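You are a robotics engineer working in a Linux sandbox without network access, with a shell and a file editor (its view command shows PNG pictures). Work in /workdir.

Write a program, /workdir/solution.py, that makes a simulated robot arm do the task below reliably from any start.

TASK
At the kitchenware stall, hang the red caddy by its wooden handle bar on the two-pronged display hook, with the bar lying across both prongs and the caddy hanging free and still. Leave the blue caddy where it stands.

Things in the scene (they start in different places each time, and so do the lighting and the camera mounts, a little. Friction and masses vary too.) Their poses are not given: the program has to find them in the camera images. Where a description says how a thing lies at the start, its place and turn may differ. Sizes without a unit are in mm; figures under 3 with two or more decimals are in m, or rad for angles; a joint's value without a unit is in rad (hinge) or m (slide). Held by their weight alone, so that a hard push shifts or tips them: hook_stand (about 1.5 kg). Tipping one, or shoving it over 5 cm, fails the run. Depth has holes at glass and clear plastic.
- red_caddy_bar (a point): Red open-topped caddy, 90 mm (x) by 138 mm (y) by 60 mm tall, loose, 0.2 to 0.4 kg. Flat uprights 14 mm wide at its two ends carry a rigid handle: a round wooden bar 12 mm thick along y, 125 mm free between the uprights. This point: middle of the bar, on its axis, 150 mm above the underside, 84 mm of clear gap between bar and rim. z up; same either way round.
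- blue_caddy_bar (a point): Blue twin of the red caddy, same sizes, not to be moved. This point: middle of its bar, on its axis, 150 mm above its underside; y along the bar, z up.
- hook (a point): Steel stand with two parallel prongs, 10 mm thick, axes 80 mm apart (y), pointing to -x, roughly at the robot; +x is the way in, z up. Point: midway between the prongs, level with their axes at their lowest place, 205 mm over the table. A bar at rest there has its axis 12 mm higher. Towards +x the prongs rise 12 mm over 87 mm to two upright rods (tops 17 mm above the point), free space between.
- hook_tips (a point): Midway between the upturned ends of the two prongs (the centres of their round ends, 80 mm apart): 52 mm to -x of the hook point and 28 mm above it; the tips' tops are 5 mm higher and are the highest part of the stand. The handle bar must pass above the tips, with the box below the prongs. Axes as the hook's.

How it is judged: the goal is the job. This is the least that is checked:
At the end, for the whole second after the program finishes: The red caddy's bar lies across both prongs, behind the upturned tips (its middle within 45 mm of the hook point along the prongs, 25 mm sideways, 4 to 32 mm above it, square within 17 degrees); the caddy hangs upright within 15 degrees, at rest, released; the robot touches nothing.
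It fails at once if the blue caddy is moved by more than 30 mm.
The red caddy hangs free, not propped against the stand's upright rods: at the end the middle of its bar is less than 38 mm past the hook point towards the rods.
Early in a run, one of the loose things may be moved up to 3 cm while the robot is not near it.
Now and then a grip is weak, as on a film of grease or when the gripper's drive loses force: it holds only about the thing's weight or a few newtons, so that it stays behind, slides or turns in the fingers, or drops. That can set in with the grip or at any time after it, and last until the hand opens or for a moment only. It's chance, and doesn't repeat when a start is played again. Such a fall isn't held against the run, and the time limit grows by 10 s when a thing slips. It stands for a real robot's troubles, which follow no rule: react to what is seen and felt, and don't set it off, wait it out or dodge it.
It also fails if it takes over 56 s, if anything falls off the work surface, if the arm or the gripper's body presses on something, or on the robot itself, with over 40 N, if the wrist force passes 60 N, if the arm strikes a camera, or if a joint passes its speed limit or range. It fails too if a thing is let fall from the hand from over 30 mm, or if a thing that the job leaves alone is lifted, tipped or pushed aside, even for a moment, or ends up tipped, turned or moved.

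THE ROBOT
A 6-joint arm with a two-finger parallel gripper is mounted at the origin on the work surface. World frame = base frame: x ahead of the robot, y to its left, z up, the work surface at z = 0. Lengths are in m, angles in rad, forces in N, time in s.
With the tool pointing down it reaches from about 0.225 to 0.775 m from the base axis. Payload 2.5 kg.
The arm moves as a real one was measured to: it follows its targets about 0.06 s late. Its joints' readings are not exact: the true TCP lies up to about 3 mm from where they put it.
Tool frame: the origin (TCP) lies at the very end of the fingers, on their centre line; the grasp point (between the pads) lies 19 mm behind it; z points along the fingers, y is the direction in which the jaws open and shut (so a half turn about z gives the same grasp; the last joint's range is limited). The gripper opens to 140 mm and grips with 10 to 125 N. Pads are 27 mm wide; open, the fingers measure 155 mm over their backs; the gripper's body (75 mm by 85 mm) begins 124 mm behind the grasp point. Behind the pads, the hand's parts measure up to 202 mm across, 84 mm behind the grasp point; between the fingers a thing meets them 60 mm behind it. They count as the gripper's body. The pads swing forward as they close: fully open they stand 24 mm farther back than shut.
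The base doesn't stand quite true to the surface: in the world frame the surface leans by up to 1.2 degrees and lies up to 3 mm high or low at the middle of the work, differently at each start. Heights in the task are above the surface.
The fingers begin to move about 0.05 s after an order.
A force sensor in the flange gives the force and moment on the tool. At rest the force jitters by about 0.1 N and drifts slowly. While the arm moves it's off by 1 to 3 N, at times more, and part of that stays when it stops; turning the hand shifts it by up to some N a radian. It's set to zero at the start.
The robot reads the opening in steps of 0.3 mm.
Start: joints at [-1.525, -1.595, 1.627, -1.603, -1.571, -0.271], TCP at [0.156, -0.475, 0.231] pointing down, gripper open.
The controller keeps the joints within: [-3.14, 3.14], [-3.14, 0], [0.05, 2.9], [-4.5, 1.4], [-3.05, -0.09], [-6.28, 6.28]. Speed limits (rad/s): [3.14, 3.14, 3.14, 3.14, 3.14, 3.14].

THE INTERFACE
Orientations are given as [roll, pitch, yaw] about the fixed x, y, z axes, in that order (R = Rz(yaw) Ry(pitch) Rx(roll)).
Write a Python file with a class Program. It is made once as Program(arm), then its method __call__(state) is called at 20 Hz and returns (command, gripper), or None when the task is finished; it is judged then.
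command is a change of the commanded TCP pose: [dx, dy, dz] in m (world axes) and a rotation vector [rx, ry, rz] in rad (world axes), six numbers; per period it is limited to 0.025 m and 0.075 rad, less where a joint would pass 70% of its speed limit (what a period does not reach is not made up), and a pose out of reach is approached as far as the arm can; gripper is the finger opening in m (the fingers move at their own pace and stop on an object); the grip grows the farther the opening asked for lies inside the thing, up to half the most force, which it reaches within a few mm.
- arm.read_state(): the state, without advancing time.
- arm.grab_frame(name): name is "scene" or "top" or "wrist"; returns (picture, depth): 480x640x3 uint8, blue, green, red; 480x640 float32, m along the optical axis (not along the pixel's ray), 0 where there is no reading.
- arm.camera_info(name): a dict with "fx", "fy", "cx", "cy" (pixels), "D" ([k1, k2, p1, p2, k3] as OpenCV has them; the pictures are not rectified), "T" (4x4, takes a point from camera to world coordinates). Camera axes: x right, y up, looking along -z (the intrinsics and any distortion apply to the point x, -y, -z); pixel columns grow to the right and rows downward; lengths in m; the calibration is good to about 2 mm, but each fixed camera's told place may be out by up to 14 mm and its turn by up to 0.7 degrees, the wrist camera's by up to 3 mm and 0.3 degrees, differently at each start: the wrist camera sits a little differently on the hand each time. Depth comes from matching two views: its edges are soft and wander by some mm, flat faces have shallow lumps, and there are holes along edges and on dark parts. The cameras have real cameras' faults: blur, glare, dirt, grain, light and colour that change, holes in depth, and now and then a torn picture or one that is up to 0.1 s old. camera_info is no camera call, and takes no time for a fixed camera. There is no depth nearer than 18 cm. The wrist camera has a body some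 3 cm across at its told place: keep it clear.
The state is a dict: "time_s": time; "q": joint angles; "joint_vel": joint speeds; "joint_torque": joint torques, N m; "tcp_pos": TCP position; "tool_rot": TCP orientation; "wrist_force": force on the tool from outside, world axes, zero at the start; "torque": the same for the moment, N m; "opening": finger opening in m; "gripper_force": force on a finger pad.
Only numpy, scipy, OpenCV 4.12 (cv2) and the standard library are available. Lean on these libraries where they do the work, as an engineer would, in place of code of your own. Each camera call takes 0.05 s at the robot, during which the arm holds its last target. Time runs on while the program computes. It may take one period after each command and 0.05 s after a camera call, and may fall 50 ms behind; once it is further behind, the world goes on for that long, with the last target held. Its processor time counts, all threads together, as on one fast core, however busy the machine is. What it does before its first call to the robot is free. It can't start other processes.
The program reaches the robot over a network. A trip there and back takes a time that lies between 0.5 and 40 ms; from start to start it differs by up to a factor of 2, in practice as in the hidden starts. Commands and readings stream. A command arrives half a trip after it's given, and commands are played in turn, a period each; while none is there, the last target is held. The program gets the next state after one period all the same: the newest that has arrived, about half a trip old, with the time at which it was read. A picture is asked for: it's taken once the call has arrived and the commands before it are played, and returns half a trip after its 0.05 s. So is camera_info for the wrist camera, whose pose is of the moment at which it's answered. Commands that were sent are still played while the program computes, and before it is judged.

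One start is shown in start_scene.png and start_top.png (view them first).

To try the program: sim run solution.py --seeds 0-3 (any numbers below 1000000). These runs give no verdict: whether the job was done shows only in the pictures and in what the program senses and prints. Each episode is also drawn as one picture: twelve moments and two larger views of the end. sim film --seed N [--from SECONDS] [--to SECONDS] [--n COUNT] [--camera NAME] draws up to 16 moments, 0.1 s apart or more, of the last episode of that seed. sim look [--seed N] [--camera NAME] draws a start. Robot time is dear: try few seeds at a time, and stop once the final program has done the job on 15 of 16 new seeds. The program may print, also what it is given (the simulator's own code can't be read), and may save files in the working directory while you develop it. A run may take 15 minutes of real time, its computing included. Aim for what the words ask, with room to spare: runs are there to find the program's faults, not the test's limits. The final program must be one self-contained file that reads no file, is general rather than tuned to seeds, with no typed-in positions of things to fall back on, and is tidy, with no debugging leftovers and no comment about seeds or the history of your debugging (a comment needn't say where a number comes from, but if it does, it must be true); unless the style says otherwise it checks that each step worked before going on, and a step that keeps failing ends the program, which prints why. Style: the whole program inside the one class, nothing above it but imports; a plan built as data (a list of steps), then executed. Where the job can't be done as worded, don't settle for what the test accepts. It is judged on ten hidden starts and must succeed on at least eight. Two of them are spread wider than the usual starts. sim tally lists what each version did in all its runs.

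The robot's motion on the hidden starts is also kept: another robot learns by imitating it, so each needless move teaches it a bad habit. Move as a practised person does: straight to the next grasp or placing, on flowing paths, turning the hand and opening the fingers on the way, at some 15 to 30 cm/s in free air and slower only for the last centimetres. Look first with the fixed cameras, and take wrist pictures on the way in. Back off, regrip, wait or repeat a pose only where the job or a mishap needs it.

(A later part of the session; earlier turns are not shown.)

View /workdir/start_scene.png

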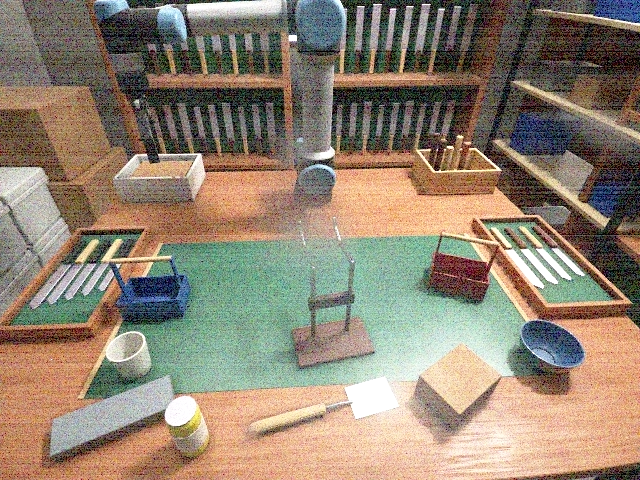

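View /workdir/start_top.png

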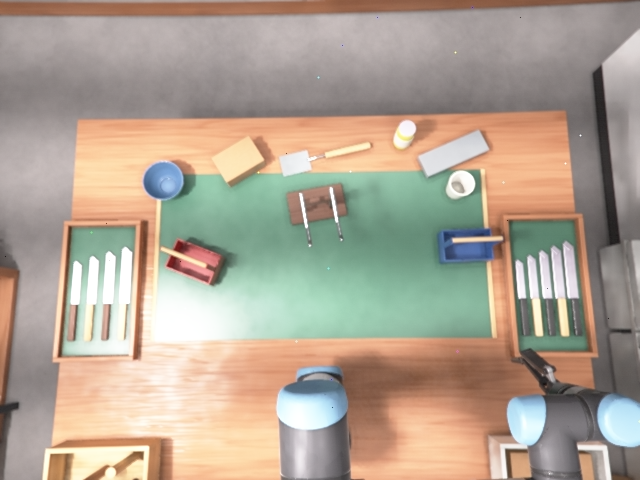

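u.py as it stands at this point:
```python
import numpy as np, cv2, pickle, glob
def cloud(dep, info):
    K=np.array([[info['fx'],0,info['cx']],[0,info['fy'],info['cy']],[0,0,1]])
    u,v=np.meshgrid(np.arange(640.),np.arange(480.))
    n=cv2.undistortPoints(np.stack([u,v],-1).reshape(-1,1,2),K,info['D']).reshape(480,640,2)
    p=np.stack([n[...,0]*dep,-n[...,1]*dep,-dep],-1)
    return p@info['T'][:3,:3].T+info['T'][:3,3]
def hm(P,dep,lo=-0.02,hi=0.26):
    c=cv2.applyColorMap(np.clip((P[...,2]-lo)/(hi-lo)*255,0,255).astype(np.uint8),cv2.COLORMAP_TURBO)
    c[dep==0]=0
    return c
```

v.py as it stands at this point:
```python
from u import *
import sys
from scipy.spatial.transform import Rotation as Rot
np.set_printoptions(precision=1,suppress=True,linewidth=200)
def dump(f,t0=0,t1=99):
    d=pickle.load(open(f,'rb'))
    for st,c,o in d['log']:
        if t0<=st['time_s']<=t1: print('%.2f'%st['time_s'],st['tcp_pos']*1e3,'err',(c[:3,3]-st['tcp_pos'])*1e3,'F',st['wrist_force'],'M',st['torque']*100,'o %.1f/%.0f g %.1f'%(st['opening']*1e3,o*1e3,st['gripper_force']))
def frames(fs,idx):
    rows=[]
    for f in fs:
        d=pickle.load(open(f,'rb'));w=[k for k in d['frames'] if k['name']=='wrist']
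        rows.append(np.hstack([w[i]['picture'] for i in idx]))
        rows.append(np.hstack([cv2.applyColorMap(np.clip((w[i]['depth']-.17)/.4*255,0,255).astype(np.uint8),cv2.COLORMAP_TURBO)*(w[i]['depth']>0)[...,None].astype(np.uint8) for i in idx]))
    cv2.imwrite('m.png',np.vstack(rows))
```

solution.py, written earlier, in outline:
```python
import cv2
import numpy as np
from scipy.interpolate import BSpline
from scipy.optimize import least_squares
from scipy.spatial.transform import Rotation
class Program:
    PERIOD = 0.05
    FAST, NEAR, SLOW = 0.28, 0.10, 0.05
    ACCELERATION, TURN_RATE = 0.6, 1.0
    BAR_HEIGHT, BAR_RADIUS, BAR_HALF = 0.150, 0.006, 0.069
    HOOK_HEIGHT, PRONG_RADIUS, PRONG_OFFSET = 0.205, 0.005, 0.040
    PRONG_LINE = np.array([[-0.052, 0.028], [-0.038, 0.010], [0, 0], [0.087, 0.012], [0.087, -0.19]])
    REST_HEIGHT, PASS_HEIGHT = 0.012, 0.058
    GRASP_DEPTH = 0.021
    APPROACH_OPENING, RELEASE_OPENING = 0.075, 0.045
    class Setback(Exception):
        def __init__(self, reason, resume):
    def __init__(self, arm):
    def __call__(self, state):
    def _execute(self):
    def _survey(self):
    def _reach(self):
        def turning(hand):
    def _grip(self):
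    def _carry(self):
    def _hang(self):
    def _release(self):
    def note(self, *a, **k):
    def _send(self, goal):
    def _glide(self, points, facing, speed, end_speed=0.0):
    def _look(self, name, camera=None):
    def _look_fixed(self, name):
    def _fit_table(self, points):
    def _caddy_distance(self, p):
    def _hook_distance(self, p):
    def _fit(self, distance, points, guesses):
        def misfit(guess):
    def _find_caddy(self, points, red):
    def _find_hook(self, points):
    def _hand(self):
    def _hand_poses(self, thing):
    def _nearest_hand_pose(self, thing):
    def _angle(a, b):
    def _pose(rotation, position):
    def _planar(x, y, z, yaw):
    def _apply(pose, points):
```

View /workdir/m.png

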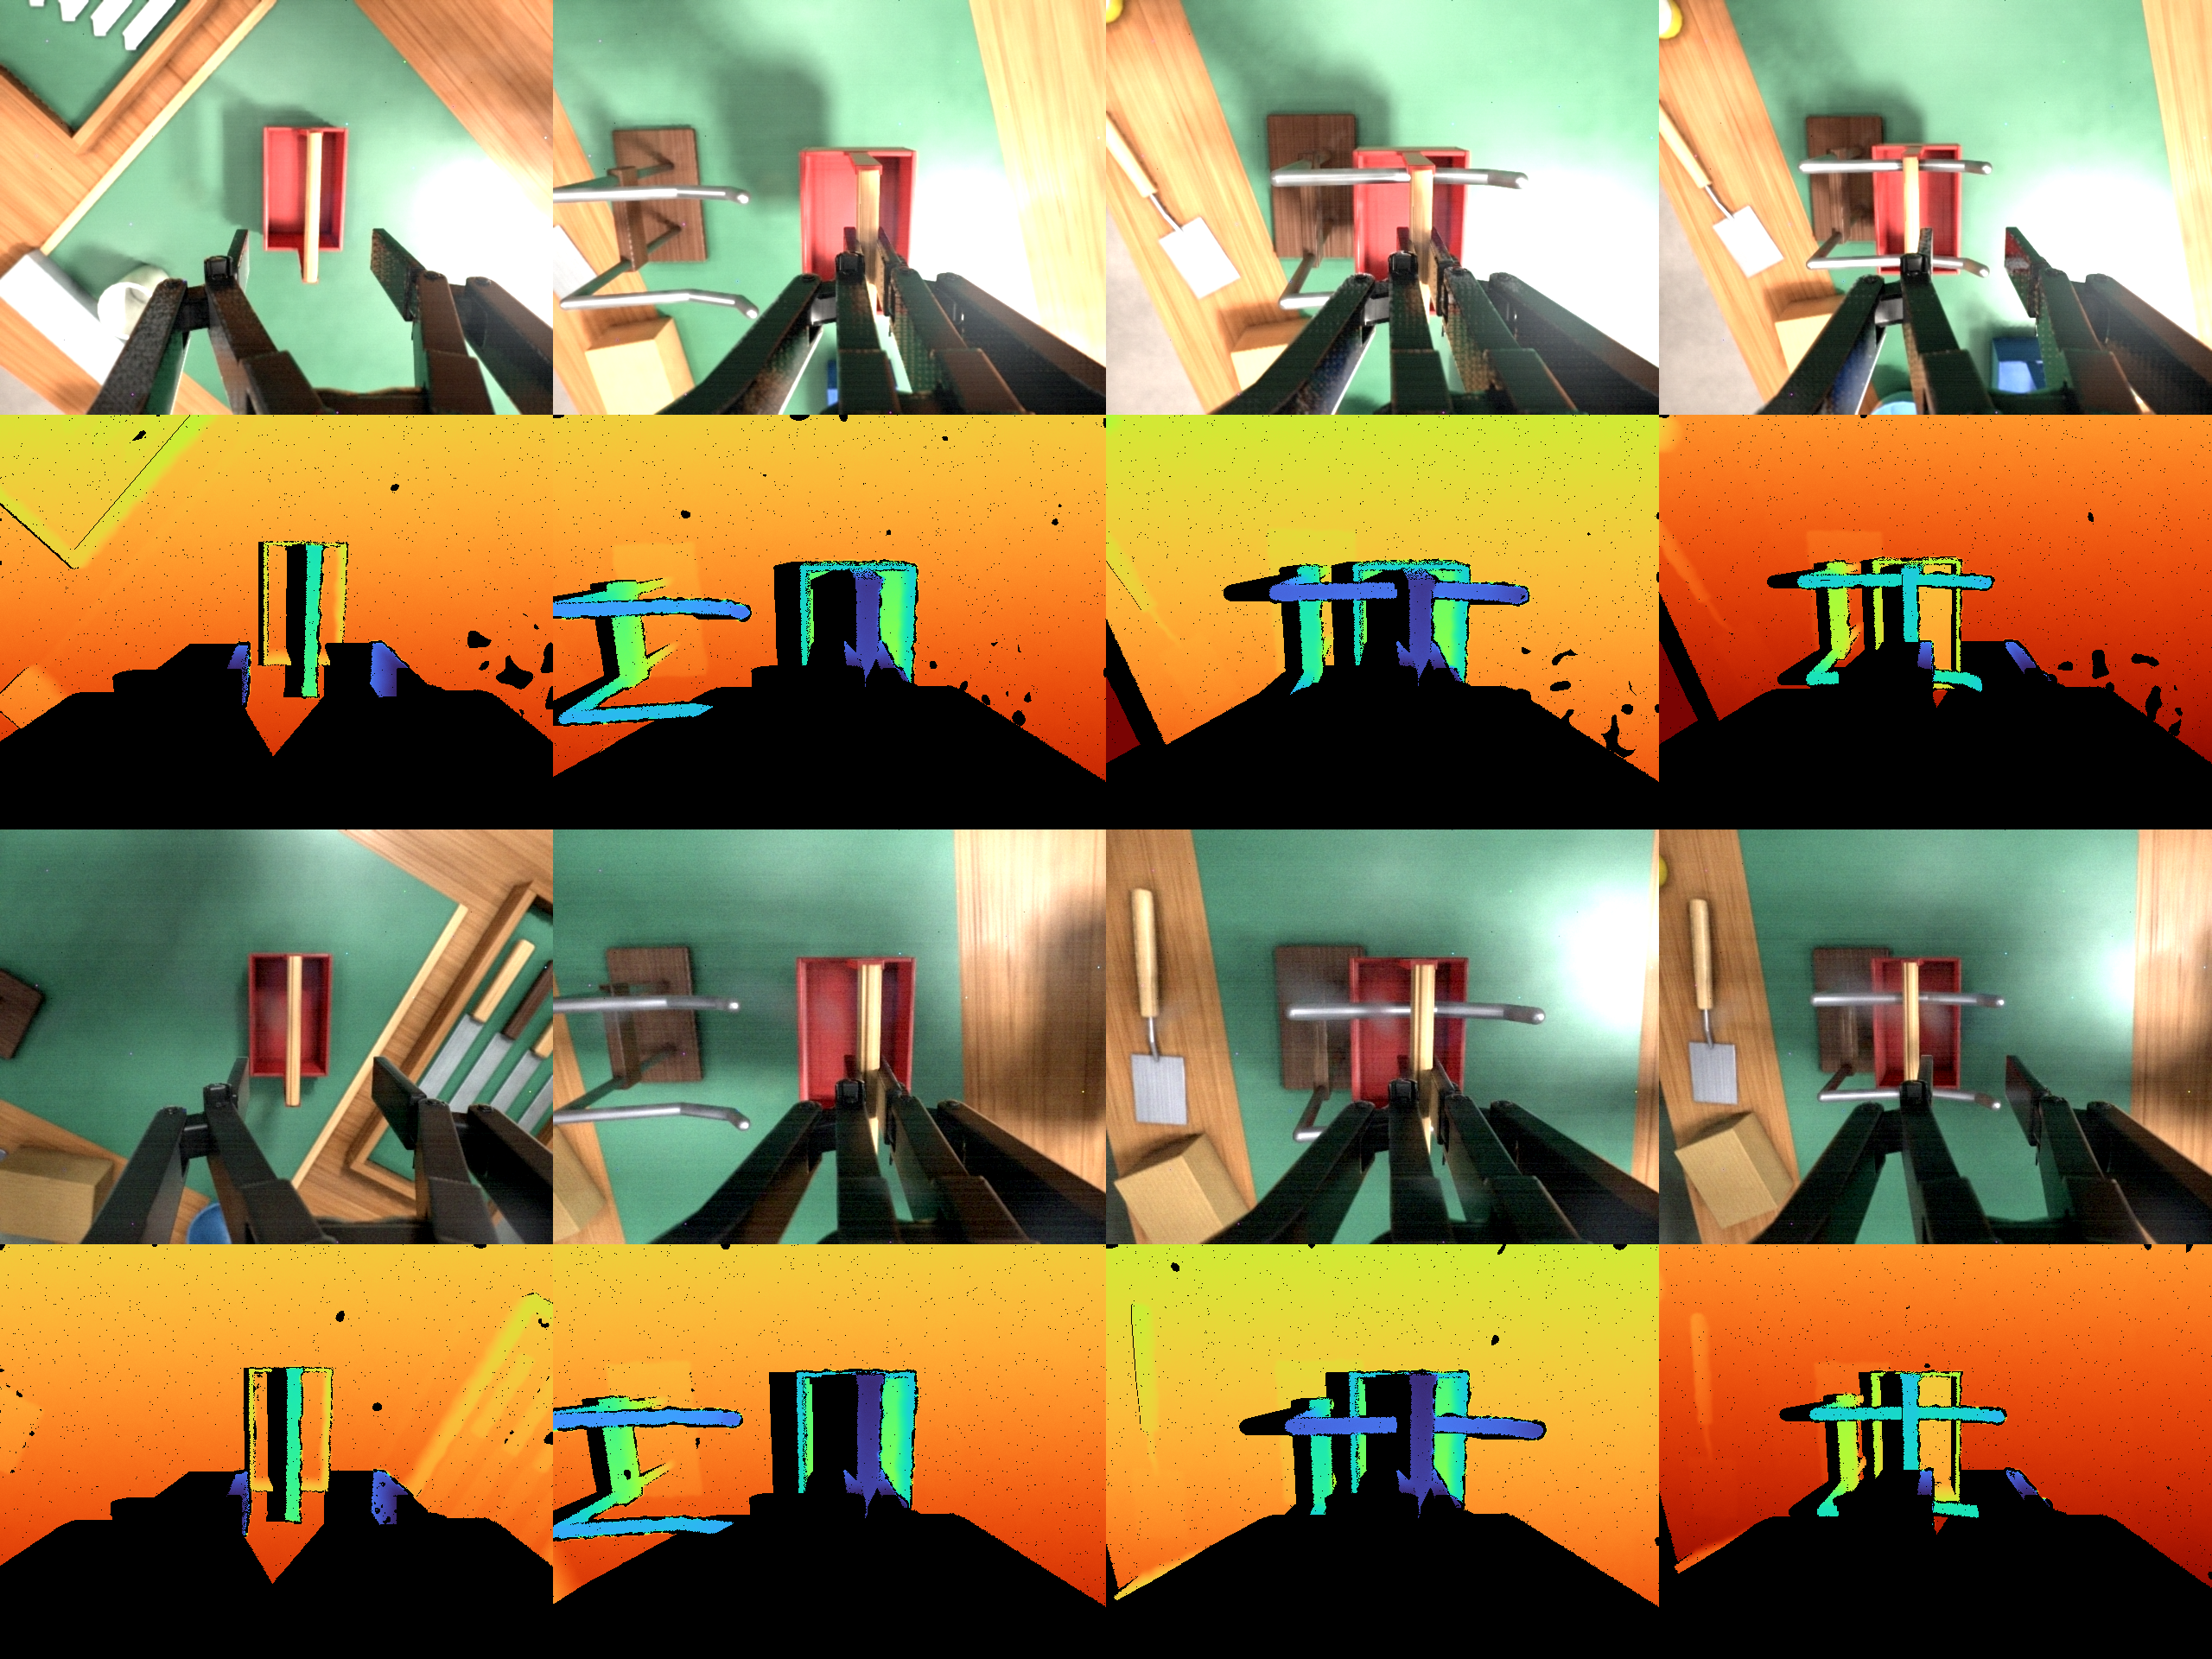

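```bash
cd /workdir; cat > b.py <<'E'
from u import *
from solution import Program
from scipy.optimize import least_squares
from scipy.spatial.transform import Rotation as Rot
np.set_printoptions(precision=1,suppress=True,linewidth=200)
p=Program(None)
def P6(x): return p._pose(Rot.from_rotvec(x[3:]).as_matrix(),x[:3])
def s6(T): return np.r_[T[:3,3]*1e3,np.degrees(Rot.from_matrix(T[:3,:3]).as_euler('xyz'))]
def fit6(dist,pts,g):
    for gate,sc in((.015,.004),(.008,.0015)):
        l=p._apply(np.linalg.inv(g),pts);l=l[np.abs(dist(l))<gate]
        r=least_squares(lambda x:dist(p._apply(P6(x),l)),np.zeros(6),loss='cauchy',f_scale=sc,x_scale=[1,1,1,10,10,10])
        g=g@np.linalg.inv(P6(r.x))
    return g,l,r.fun
inv=np.linalg.inv
ims=[]
for f in sorted(glob.glob('data/run*')):
    d=pickle.load(open(f,'rb'));w=[k for k in d['frames'] if k['name']=='wrist']
    hook=d['notes'][2][2]['hook'];cad=d['notes'][1][2]['caddy']
    for i,k in enumerate(w):
        if i==0: continue
        dep=k['depth'][::2,::2].ravel();pts=p._apply(k['camera'],d['rays']['wrist'][dep>0]*dep[dep>0,None])
        tb=p._fit_table(pts);p.state=k['state'];H=p._hand()
        o='%d t%.2f tab %s z@ %.1f'%(i,k['state']['time_s'],s6(tb)[3:5],1e3*(tb[2,3]+tb[2,0]*.55))
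        pts=pts[p._apply(inv(tb),pts)[:,2]>.03] if i>1 else pts[p._apply(inv(tb),pts)[:,2]>.001]
        if i==1: g=cad
        elif i<4: g=min([H@p._planar(0,0,-.021,0)@inv(h) for h in p._hand_poses(np.eye(4))],key=lambda g:p._angle(g,hook))
        else: g=hook@p._planar(0,0,.012,0)
        c,l,res=fit6(p._caddy_distance,pts,g)
        if i in(1,2):
            l=p._apply(inv(c),pts);l=l[(abs(l[:,:2])<.09).all(1)];I=np.zeros((600,1100,3),np.uint8)
            for q in l: I[int(np.clip(60-q[2]*3000,0,599)),int(275+q[0]*3000)]=255; I[int(np.clip(60-q[2]*3000,0,599)),int(825+q[1]*3000)]=255
            for x in(275-135,275+135,825-207,825+207,825-187,825+187): I[::4,x]=(0,0,255)
            for y in(42,330,510): I[y,::4]=(0,0,255)
            ims.append(I)
        if i==1: print(o,'cad in table',s6(inv(tb)@c));continue
        h,l2,res2=fit6(p._hook_distance,pts,hook)
        print(o,'hook',s6(inv(hook)@h),'hh %.1f'%s6(inv(tb)@h)[2],'cad/hook',s6(inv(hook)@c),('inhand',s6(inv(H)@c)) if i<4 else '',len(l),len(l2),np.median(abs(res)).round(4))
cv2.imwrite('m.png',np.vstack([np.hstack(ims[:2]),np.hstack(ims[2:4])]))
E
python3 b.py
```

View /workdir/m.png

```text
1 t2.36 tab [ 0.3 -0.3] z@ -3.0 cad in table [ 465.7 -315.3  149.3    0.2   -0.3  135.1]
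2 t6.09 tab [ 0.3 -0.5] z@ 5.0 hook [-0.5 -0.2 -0.4 -0.   0.5 -0. ] hh 204.6 cad/hook [-127.2    4.6   63.3   -0.4    1.2   -0.7] ('inhand', array([-16.8,   0.4, -26.1, 179.5,  -0.8, -90. ])) 2591 2238 0.0005
3 t7.33 tab [ 0.4 -0.4] z@ 1.6 hook [-5.  -2.3 -4.  -0.5  0.2  0.3] hh 204.4 cad/hook [-0.8 16.5 31.5 -0.6  0.9  0.1] ('inhand', array([-16.6,   0.5, -26.1, 179.4,  -0.7, -90.1])) 2061 1561 0.0005
4 t12.02 tab [ 0.4 -0.5] z@ 3.9 hook [-4.9 -1.6 -1.2  0.1  0.2 -0. ] hh 204.8 cad/hook [-0.3 10.8 11.3  2.3  0.4  0.3]  1638 1352 0.0009
5 t12.15 tab [ 0.4 -0.5] z@ 3.9 hook [-4.3 -1.7 -1.4  0.   0.2  0. ] hh 204.6 cad/hook [ 0.1 12.2 11.5  2.4  0.5  0.3]  1633 1327 0.0009
6 t12.29 tab [ 0.4 -0.5] z@ 3.9 hook [-4.2 -1.6 -1.3 -0.   0.2  0. ] hh 204.7 cad/hook [ 0.8  9.5 11.7  2.2  0.6 -0.2]  1614 1353 0.0009
7 t12.43 tab [ 0.4 -0.5] z@ 4.0 hook [-4.4 -1.6 -1.2  0.2  0.3  0. ] hh 204.8 cad/hook [ 0.2  9.7 11.4  2.4 -0.3  0.6]  1658 1363 0.0009
8 t12.57 tab [ 0.4 -0.5] z@ 3.9 hook [-4.2 -1.5 -1.2  0.1  0.2 -0. ] hh 204.8 cad/hook [-0.  10.8 11.7  2.6 -0.4  0.3]  1663 1324 0.0009
9 t12.70 tab [ 0.4 -0.5] z@ 3.9 hook [-4.3 -1.4 -1.2  0.1  0.3 -0. ] hh 204.8 cad/hook [ 1.   9.2 11.6  2.4  0.5 -0.3]  1631 1338 0.0009
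10 t12.84 tab [ 0.4 -0.5] z@ 3.9 hook [-4.4 -1.5 -1.3  0.   0.2 -0.1] hh 204.8 cad/hook [ 1.  10.9 11.5  2.4  0.6 -0.7]  1639 1349 0.0009
11 t12.97 tab [ 0.4 -0.5] z@ 3.9 hook [-4.2 -1.5 -1.3 -0.   0.1 -0. ] hh 204.7 cad/hook [ 0.6  9.8 11.2  2.2  0.4 -0.1]  1616 1351 0.001
12 t13.12 tab [ 0.4 -0.5] z@ 3.9 hook [-4.4 -1.5 -1.1  0.1  0.3  0. ] hh 205.0 cad/hook [ 0.1 11.9 11.5  2.5 -0.1  0.4]  1635 1322 0.0009
13 t13.25 tab [ 0.4 -0.5] z@ 3.9 hook [-4.3 -1.5 -1.4  0.2  0.2  0. ] hh 204.6 cad/hook [ 0.3 11.9 11.9  2.6 -0.1  0.1]  1634 1346 0.0009
14 t13.38 tab [ 0.4 -0.5] z@ 3.9 hook [-4.4 -1.5 -1.2  0.1  0.1  0. ] hh 204.8 cad/hook [ 0.4 10.9 11.4  2.5 -0.   0.2]  1630 1350 0.0009
15 t13.53 tab [ 0.4 -0.5] z@ 3.9 hook [-4.3 -1.6 -1.2  0.1  0.3  0. ] hh 204.8 cad/hook [ 0.5 12.5 11.8  2.4  0.1  0. ]  1652 1341 0.0009
1 t4.24 tab [0.  0.4] z@ -3.0 cad in table [486.4 367.  149.2   0.1  -0.2 118.6]
2 t7.78 tab [-0.   0.4] z@ 5.8 hook [-0.6 -0.2 -0.3  0.   0.5 -0.2] hh 204.7 cad/hook [-132.     2.1   65.4   -0.     0.1   -1.3] ('inhand', array([  0.8,   0.3, -30.1, 179.9,   0.2, -89.8])) 2921 2268 0.0005
3 t9.06 tab [-0.   0.5] z@ 2.9 hook [-10.3   0.6  -0.2  -2.7   4.2  -0.1] hh 207.6 cad/hook [-0.8 -0.8 35.6  0.2 -0.4  0.1] ('inhand', array([   0.9,    0.5,  -30. , -179.9,    0.5,  -90.1])) 2386 1370 0.0005
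4 t14.05 tab [-0.   0.5] z@ 4.7 hook [-10.4   1.1   4.5   0.5   4.4  -0.2] hh 210.5 cad/hook [-0.  -2.7 11.2 -0.1 -0.2 -0. ]  1919 1304 0.0007
5 t14.18 tab [-0.   0.5] z@ 4.7 hook [-10.6   0.6   4.9   0.5   4.6   0.1] hh 211.0 cad/hook [ 0.1 -3.3 11.1  0.2 -0.1  0. ]  1879 1330 0.0006
6 t14.32 tab [-0.   0.5] z@ 4.8 hook [-13.2  -0.1   8.5  -0.3   0.7   0.7] hh 214.4 cad/hook [-0.1 -2.9 11.4 -0.  -0.3  0.4]  1899 1340 0.0007
7 t14.45 tab [-0.   0.5] z@ 4.9 hook [-10.2   0.3   4.7   0.5   4.5   0.1] hh 210.6 cad/hook [-0.2 -3.  11.4  0.1 -0.2  0.5]  1915 1319 0.0006
8 t14.58 tab [-0.   0.5] z@ 4.9 hook [-10.6   0.    4.9   0.3   4.6   0.3] hh 210.8 cad/hook [-0.1 -3.4 11.3  0.  -0.2  0. ]  1909 1300 0.0006
9 t14.72 tab [-0.   0.5] z@ 4.8 hook [-10.5  -0.2   4.7   0.3   4.5   0.5] hh 210.6 cad/hook [ 0.  -2.7 11.3  0.  -0.3  0.3]  1912 1314 0.0007
10 t14.86 tab [-0.   0.5] z@ 4.9 hook [-10.2   0.6   4.7   0.4   4.5   0.1] hh 210.6 cad/hook [ 0.1 -3.2 11.3  0.  -0.2 -0. ]  1911 1301 0.0006
11 t14.99 tab [-0.   0.5] z@ 4.9 hook [-10.8   0.7   4.9   0.4   4.7  -0.2] hh 210.8 cad/hook [ 0.  -3.  11.4  0.1 -0.3  0.2]  1933 1299 0.0007
12 t15.12 tab [-0.   0.5] z@ 4.9 hook [-10.7   0.4   5.2   0.3   4.7   0.2] hh 211.1 cad/hook [-0.  -3.1 11.3  0.1 -0.2  0. ]  1906 1299 0.0006
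13 t15.26 tab [-0.   0.5] z@ 4.8 hook [-13.2   0.1   8.5  -0.2   0.8   0.5] hh 214.4 cad/hook [ 0.1 -3.3 11.3 -0.  -0.1 -0.2]  1906 1342 0.0006
14 t15.39 tab [-0.   0.5] z@ 4.9 hook [-10.3  -0.1   4.7   0.5   4.5   0.3] hh 210.6 cad/hook [ 0.  -2.6 11.3 -0.  -0.2 -0. ]  1914 1283 0.0006
15 t15.53 tab [-0.   0.5] z@ 4.8 hook [-10.3   0.1   4.7   0.6   4.4   0.3] hh 210.6 cad/hook [-0.2 -2.9 11.4  0.1 -0.4  0.4]  1897 1299 0.0006
```

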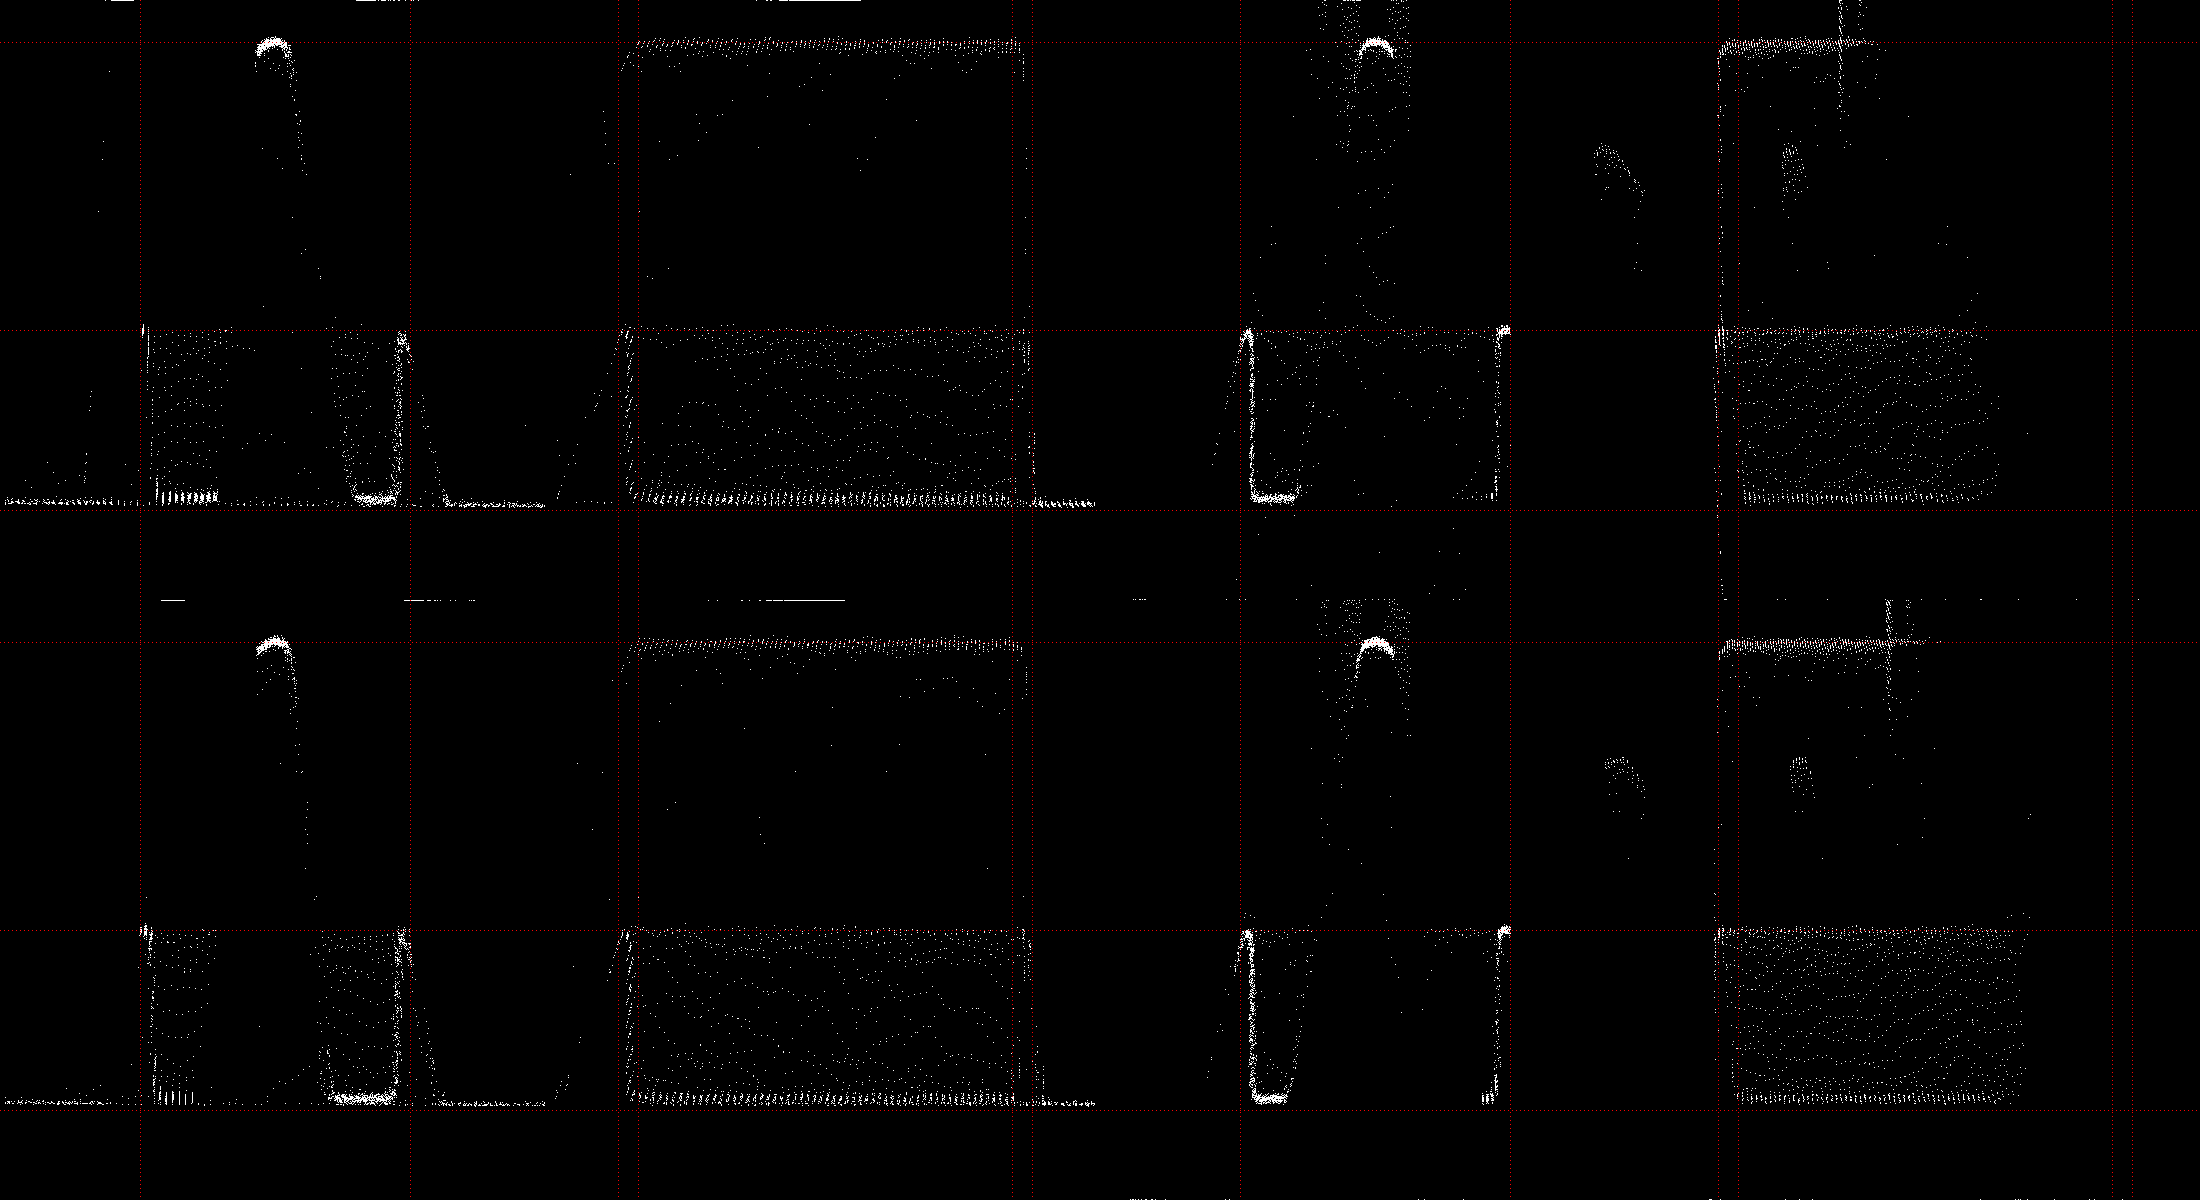

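```bash
cd /workdir; sim film --seed 0 --from 2.1 --to 4.3 --n 16 --camera wrist; cat >> b.py <<'E'
ims=[]
for f in sorted(glob.glob('data/run*')):
    d=pickle.load(open(f,'rb'));w=[k for k in d['frames'] if k['name']=='wrist'];hook=d['notes'][2][2]['hook'];r=[]
    for k in w[2:5]:
        dep=k['depth'][::2,::2].ravel();l=p._apply(inv(hook)@k['camera'],d['rays']['wrist'][dep>0]*dep[dep>0,None])
        l=l[(abs(l[:,0]-.02)<.1)&(abs(l[:,1])<.06)&(abs(l[:,2])<.05)];I=np.zeros((400,700,3),np.uint8)
        for q in l: cv2.circle(I,(int(280+q[0]*3400),int(200-q[2]*3400)),1,(255,255,0) if q[1]>0 else (0,128,255),-1)
        cv2.polylines(I,[np.int32(p.PRONG_LINE*[3400,-3400]+[280,200])],False,(0,0,255));r.append(I)
    ims.append(np.hstack(r))
cv2.imwrite('m.png',np.vstack(ims))
E
python3 b.py >/dev/null; python3 -c "
from v import *
fs=sorted(glob.glob('data/run*'));dump(fs[1],7.5,8);dump(fs[1],11.9,12.9)"
```

View /workdir/m.png

```text
picture: /workdir/pics/part_0_0.png
7.54 [409.3  28.7 246.7] err [ 15.1 -10.3   0.7] F [ 0.7 -2.  -4.7] M [-19.2   2.6  -1.5] o 9.3/0 g 60.8
7.59 [414.3  23.7 247. ] err [16.  -7.   0.4] F [-1.1 -2.4 -3.2] M [-15.4   4.7  -0.7] o 9.3/0 g 60.8
7.64 [420.3  20.  247.1] err [14.7 -4.   0.2] F [ 1.5 -1.5 -5.2] M [-16.1   1.6  -0.3] o 9.3/0 g 60.8
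7.69 [426.6  17.6 247.2] err [13.7 -2.3  0.2] F [ 1.7 -0.8 -3.6] M [-17.2 -13.6  -0.7] o 9.3/0 g 60.8
7.83 [435.1  16.  246.9] err [11.7 -1.6  0.5] F [ 0.5 -1.1 -4.3] M [-5.6 -9.  -0.4] o 9.3/0 g 60.8
7.88 [437.3  15.8 247. ] err [16.1 -2.4  0.5] F [-1.9 -0.2 -2.9] M [11.1 61.6 -0.5] o 9.3/0 g 60.8
7.92 [442.7  15.1 247.2] err [17.4 -2.6  0.6] F [ 0.4 -1.1 -3.5] M [ 3.1 20.4  1.3] o 9.3/0 g 60.8
7.97 [449.3  14.1 247.3] err [17.5 -2.6  0.6] F [ 0.5 -1.5 -3.8] M [ -2.7 -17.8  -1.2] o 9.3/0 g 60.8
11.91 [565.    3.6 194.1] err [ 0.2 -0.1 -0.7] F [ 0.9 -1.1 -3.3] M [ 0.1 -2.3  0.3] o 9.3/0 g 60.8
11.96 [565.    3.6 193.7] err [ 0.2 -0.1 -0.7] F [ 0.9 -1.3 -3.8] M [ 0.  -4.8  1.1] o 9.3/0 g 60.8
12.01 [565.    3.6 193.3] err [ 0.2 -0.  -0.7] F [ 0.4 -0.9 -3.2] M [ 0.3 -3.6 -0.3] o 9.3/0 g 60.8
12.06 [565.    3.6 192.9] err [ 0.2 -0.1 -0.7] F [ 0.3 -0.8 -3.2] M [-1.2 -3.1  1.2] o 9.3/0 g 60.8
12.11 [565.    3.6 192.5] err [ 0.2 -0.  -0.7] F [ 0.5 -1.  -3.5] M [-1.9 -2.8  0.8] o 9.3/0 g 60.8
12.16 [565.    3.6 192.1] err [ 0.2 -0.  -0.7] F [ 0.6 -0.9 -3.7] M [-2.  -4.7  1.4] o 9.3/0 g 60.9
12.21 [565.1   3.6 191.8] err [ 0.2 -0.  -0.3] F [-0.5 -0.9  0.9] M [ 6.1 31.9  0.3] o 9.3/0 g 61.2
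12.26 [565.1   3.5 191.6] err [ 0.1 -0.  -0.2] F [-1.7 -0.8  4.2] M [13.4 73.7  1. ] o 9.3/0 g 61.6
12.31 [565.1   3.6 191.6] err [ 0.1 -0.  -0.2] F [-1.8 -0.7  4.5] M [11.7 78.5  0.9] o 9.3/0 g 61.6
12.36 [565.1   3.5 191.6] err [ 0.1 -0.  -0.2] F [-1.6 -1.1  3.7] M [10.3 72.3  1.4] o 9.3/0 g 61.6
12.41 [565.1   3.5 191.6] err [ 0.1 -0.  -0.2] F [-1.7 -0.9  3.8] M [10.6 72.3  2.5] o 9.3/0 g 61.6
12.46 [565.1   3.5 191.6] err [ 0.1 -0.  -0.2] F [-1.7 -0.8  3.7] M [11.7 72.   2.5] o 9.3/0 g 61.6
12.51 [565.1   3.5 191.6] err [ 0.1 -0.  -0.2] F [-1.6 -0.7  3.8] M [11.4 71.9  1.2] o 9.3/45 g 61.6
12.56 [565.1   3.5 191.6] err [ 0.1 -0.  -0.2] F [-1.6 -0.9  3.6] M [12.4 72.   1.7] o 9.3/45 g 61.6
12.61 [565.2   3.5 191.6] err [ 0.1 -0.  -0.2] F [ 0.5 -1.5 -0.6] M [1.4 2.9 0.2] o 11.5/45 g 4.0
12.66 [565.2   3.5 191.5] err [ 0. -0. -0.] F [ 0.7 -1.5  0.3] M [-3.3 -3.9  2.6] o 23.2/45 g 0.0
12.71 [565.2   3.5 191.5] err [-0. -0. -0.] F [ 0.7 -1.3  0.3] M [-4.  -3.8  2.2] o 35.8/45 g 0.0
12.76 [565.2   3.5 191.4] err [-0. -0. -0.] F [ 0.7 -1.3  0.3] M [-3.4 -4.8  2.6] o 44.6/45 g 0.0
12.81 [565.2   3.5 191.4] err [-0.  0. -0.] F [ 0.7 -1.2  0.1] M [-3.2 -3.3  2.4] o 44.9/45 g 0.0
12.86 [565.2   3.5 191.4] err [-0.  0. -0.] F [ 0.9 -1.4  0.2] M [-3.  -4.7  2.9] o 45.1/45 g 0.0
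```

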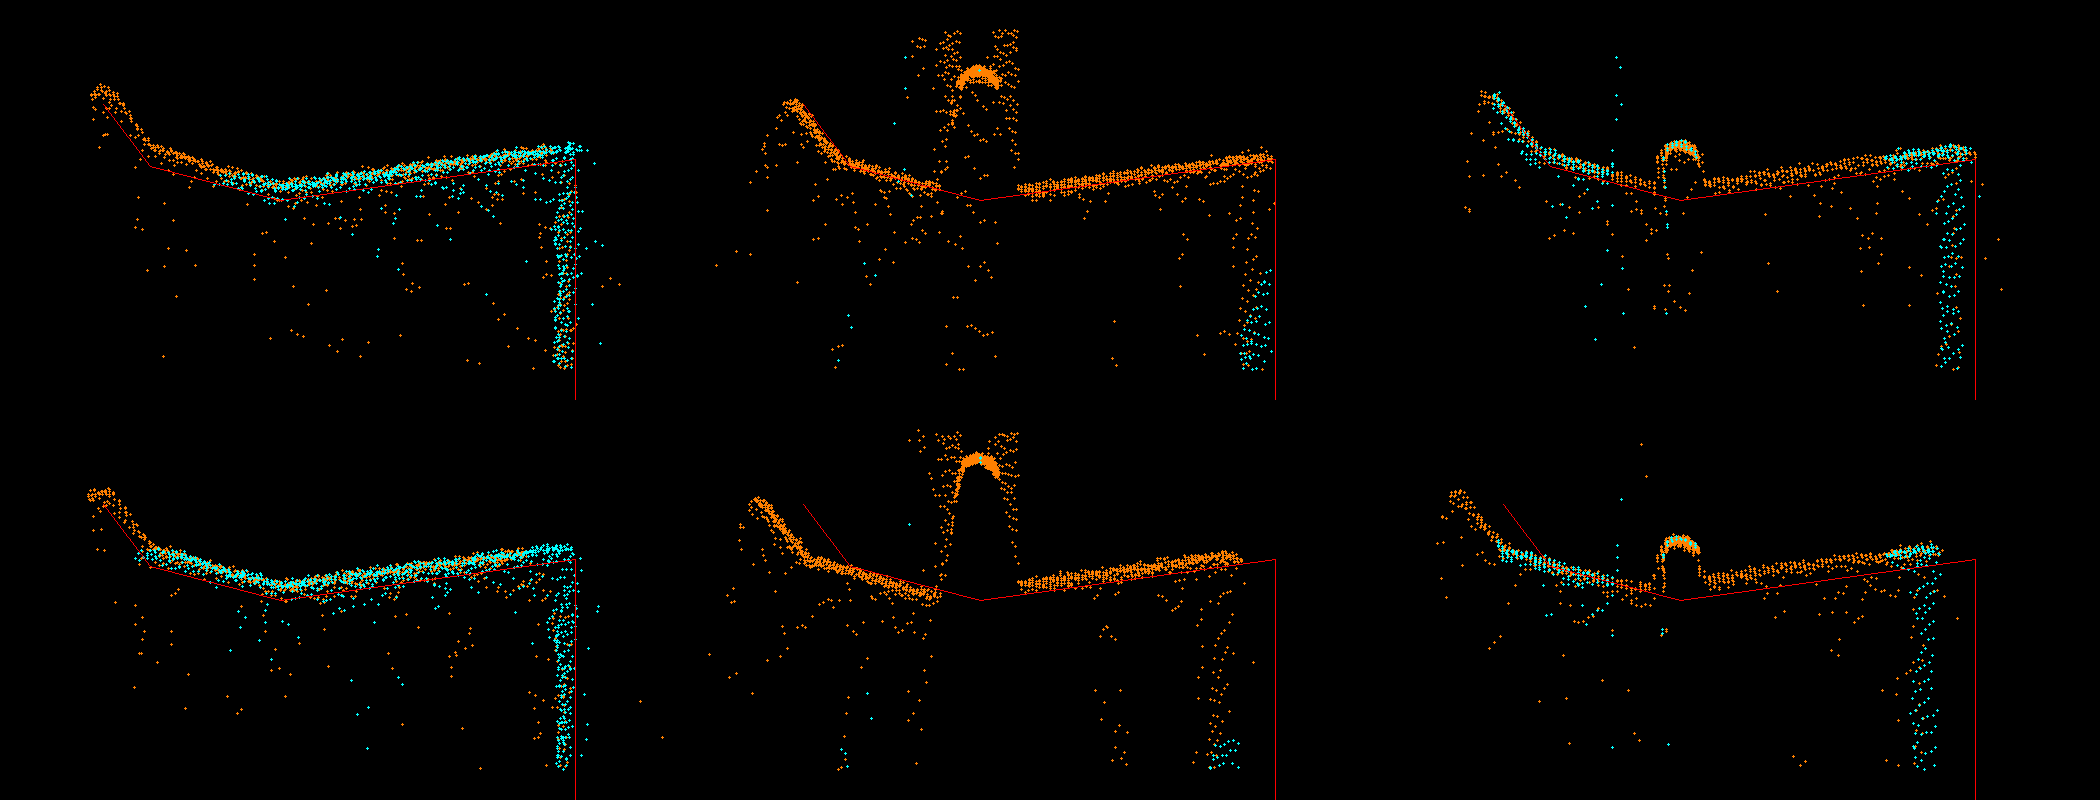

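View /workdir/pics/part_0_0.png

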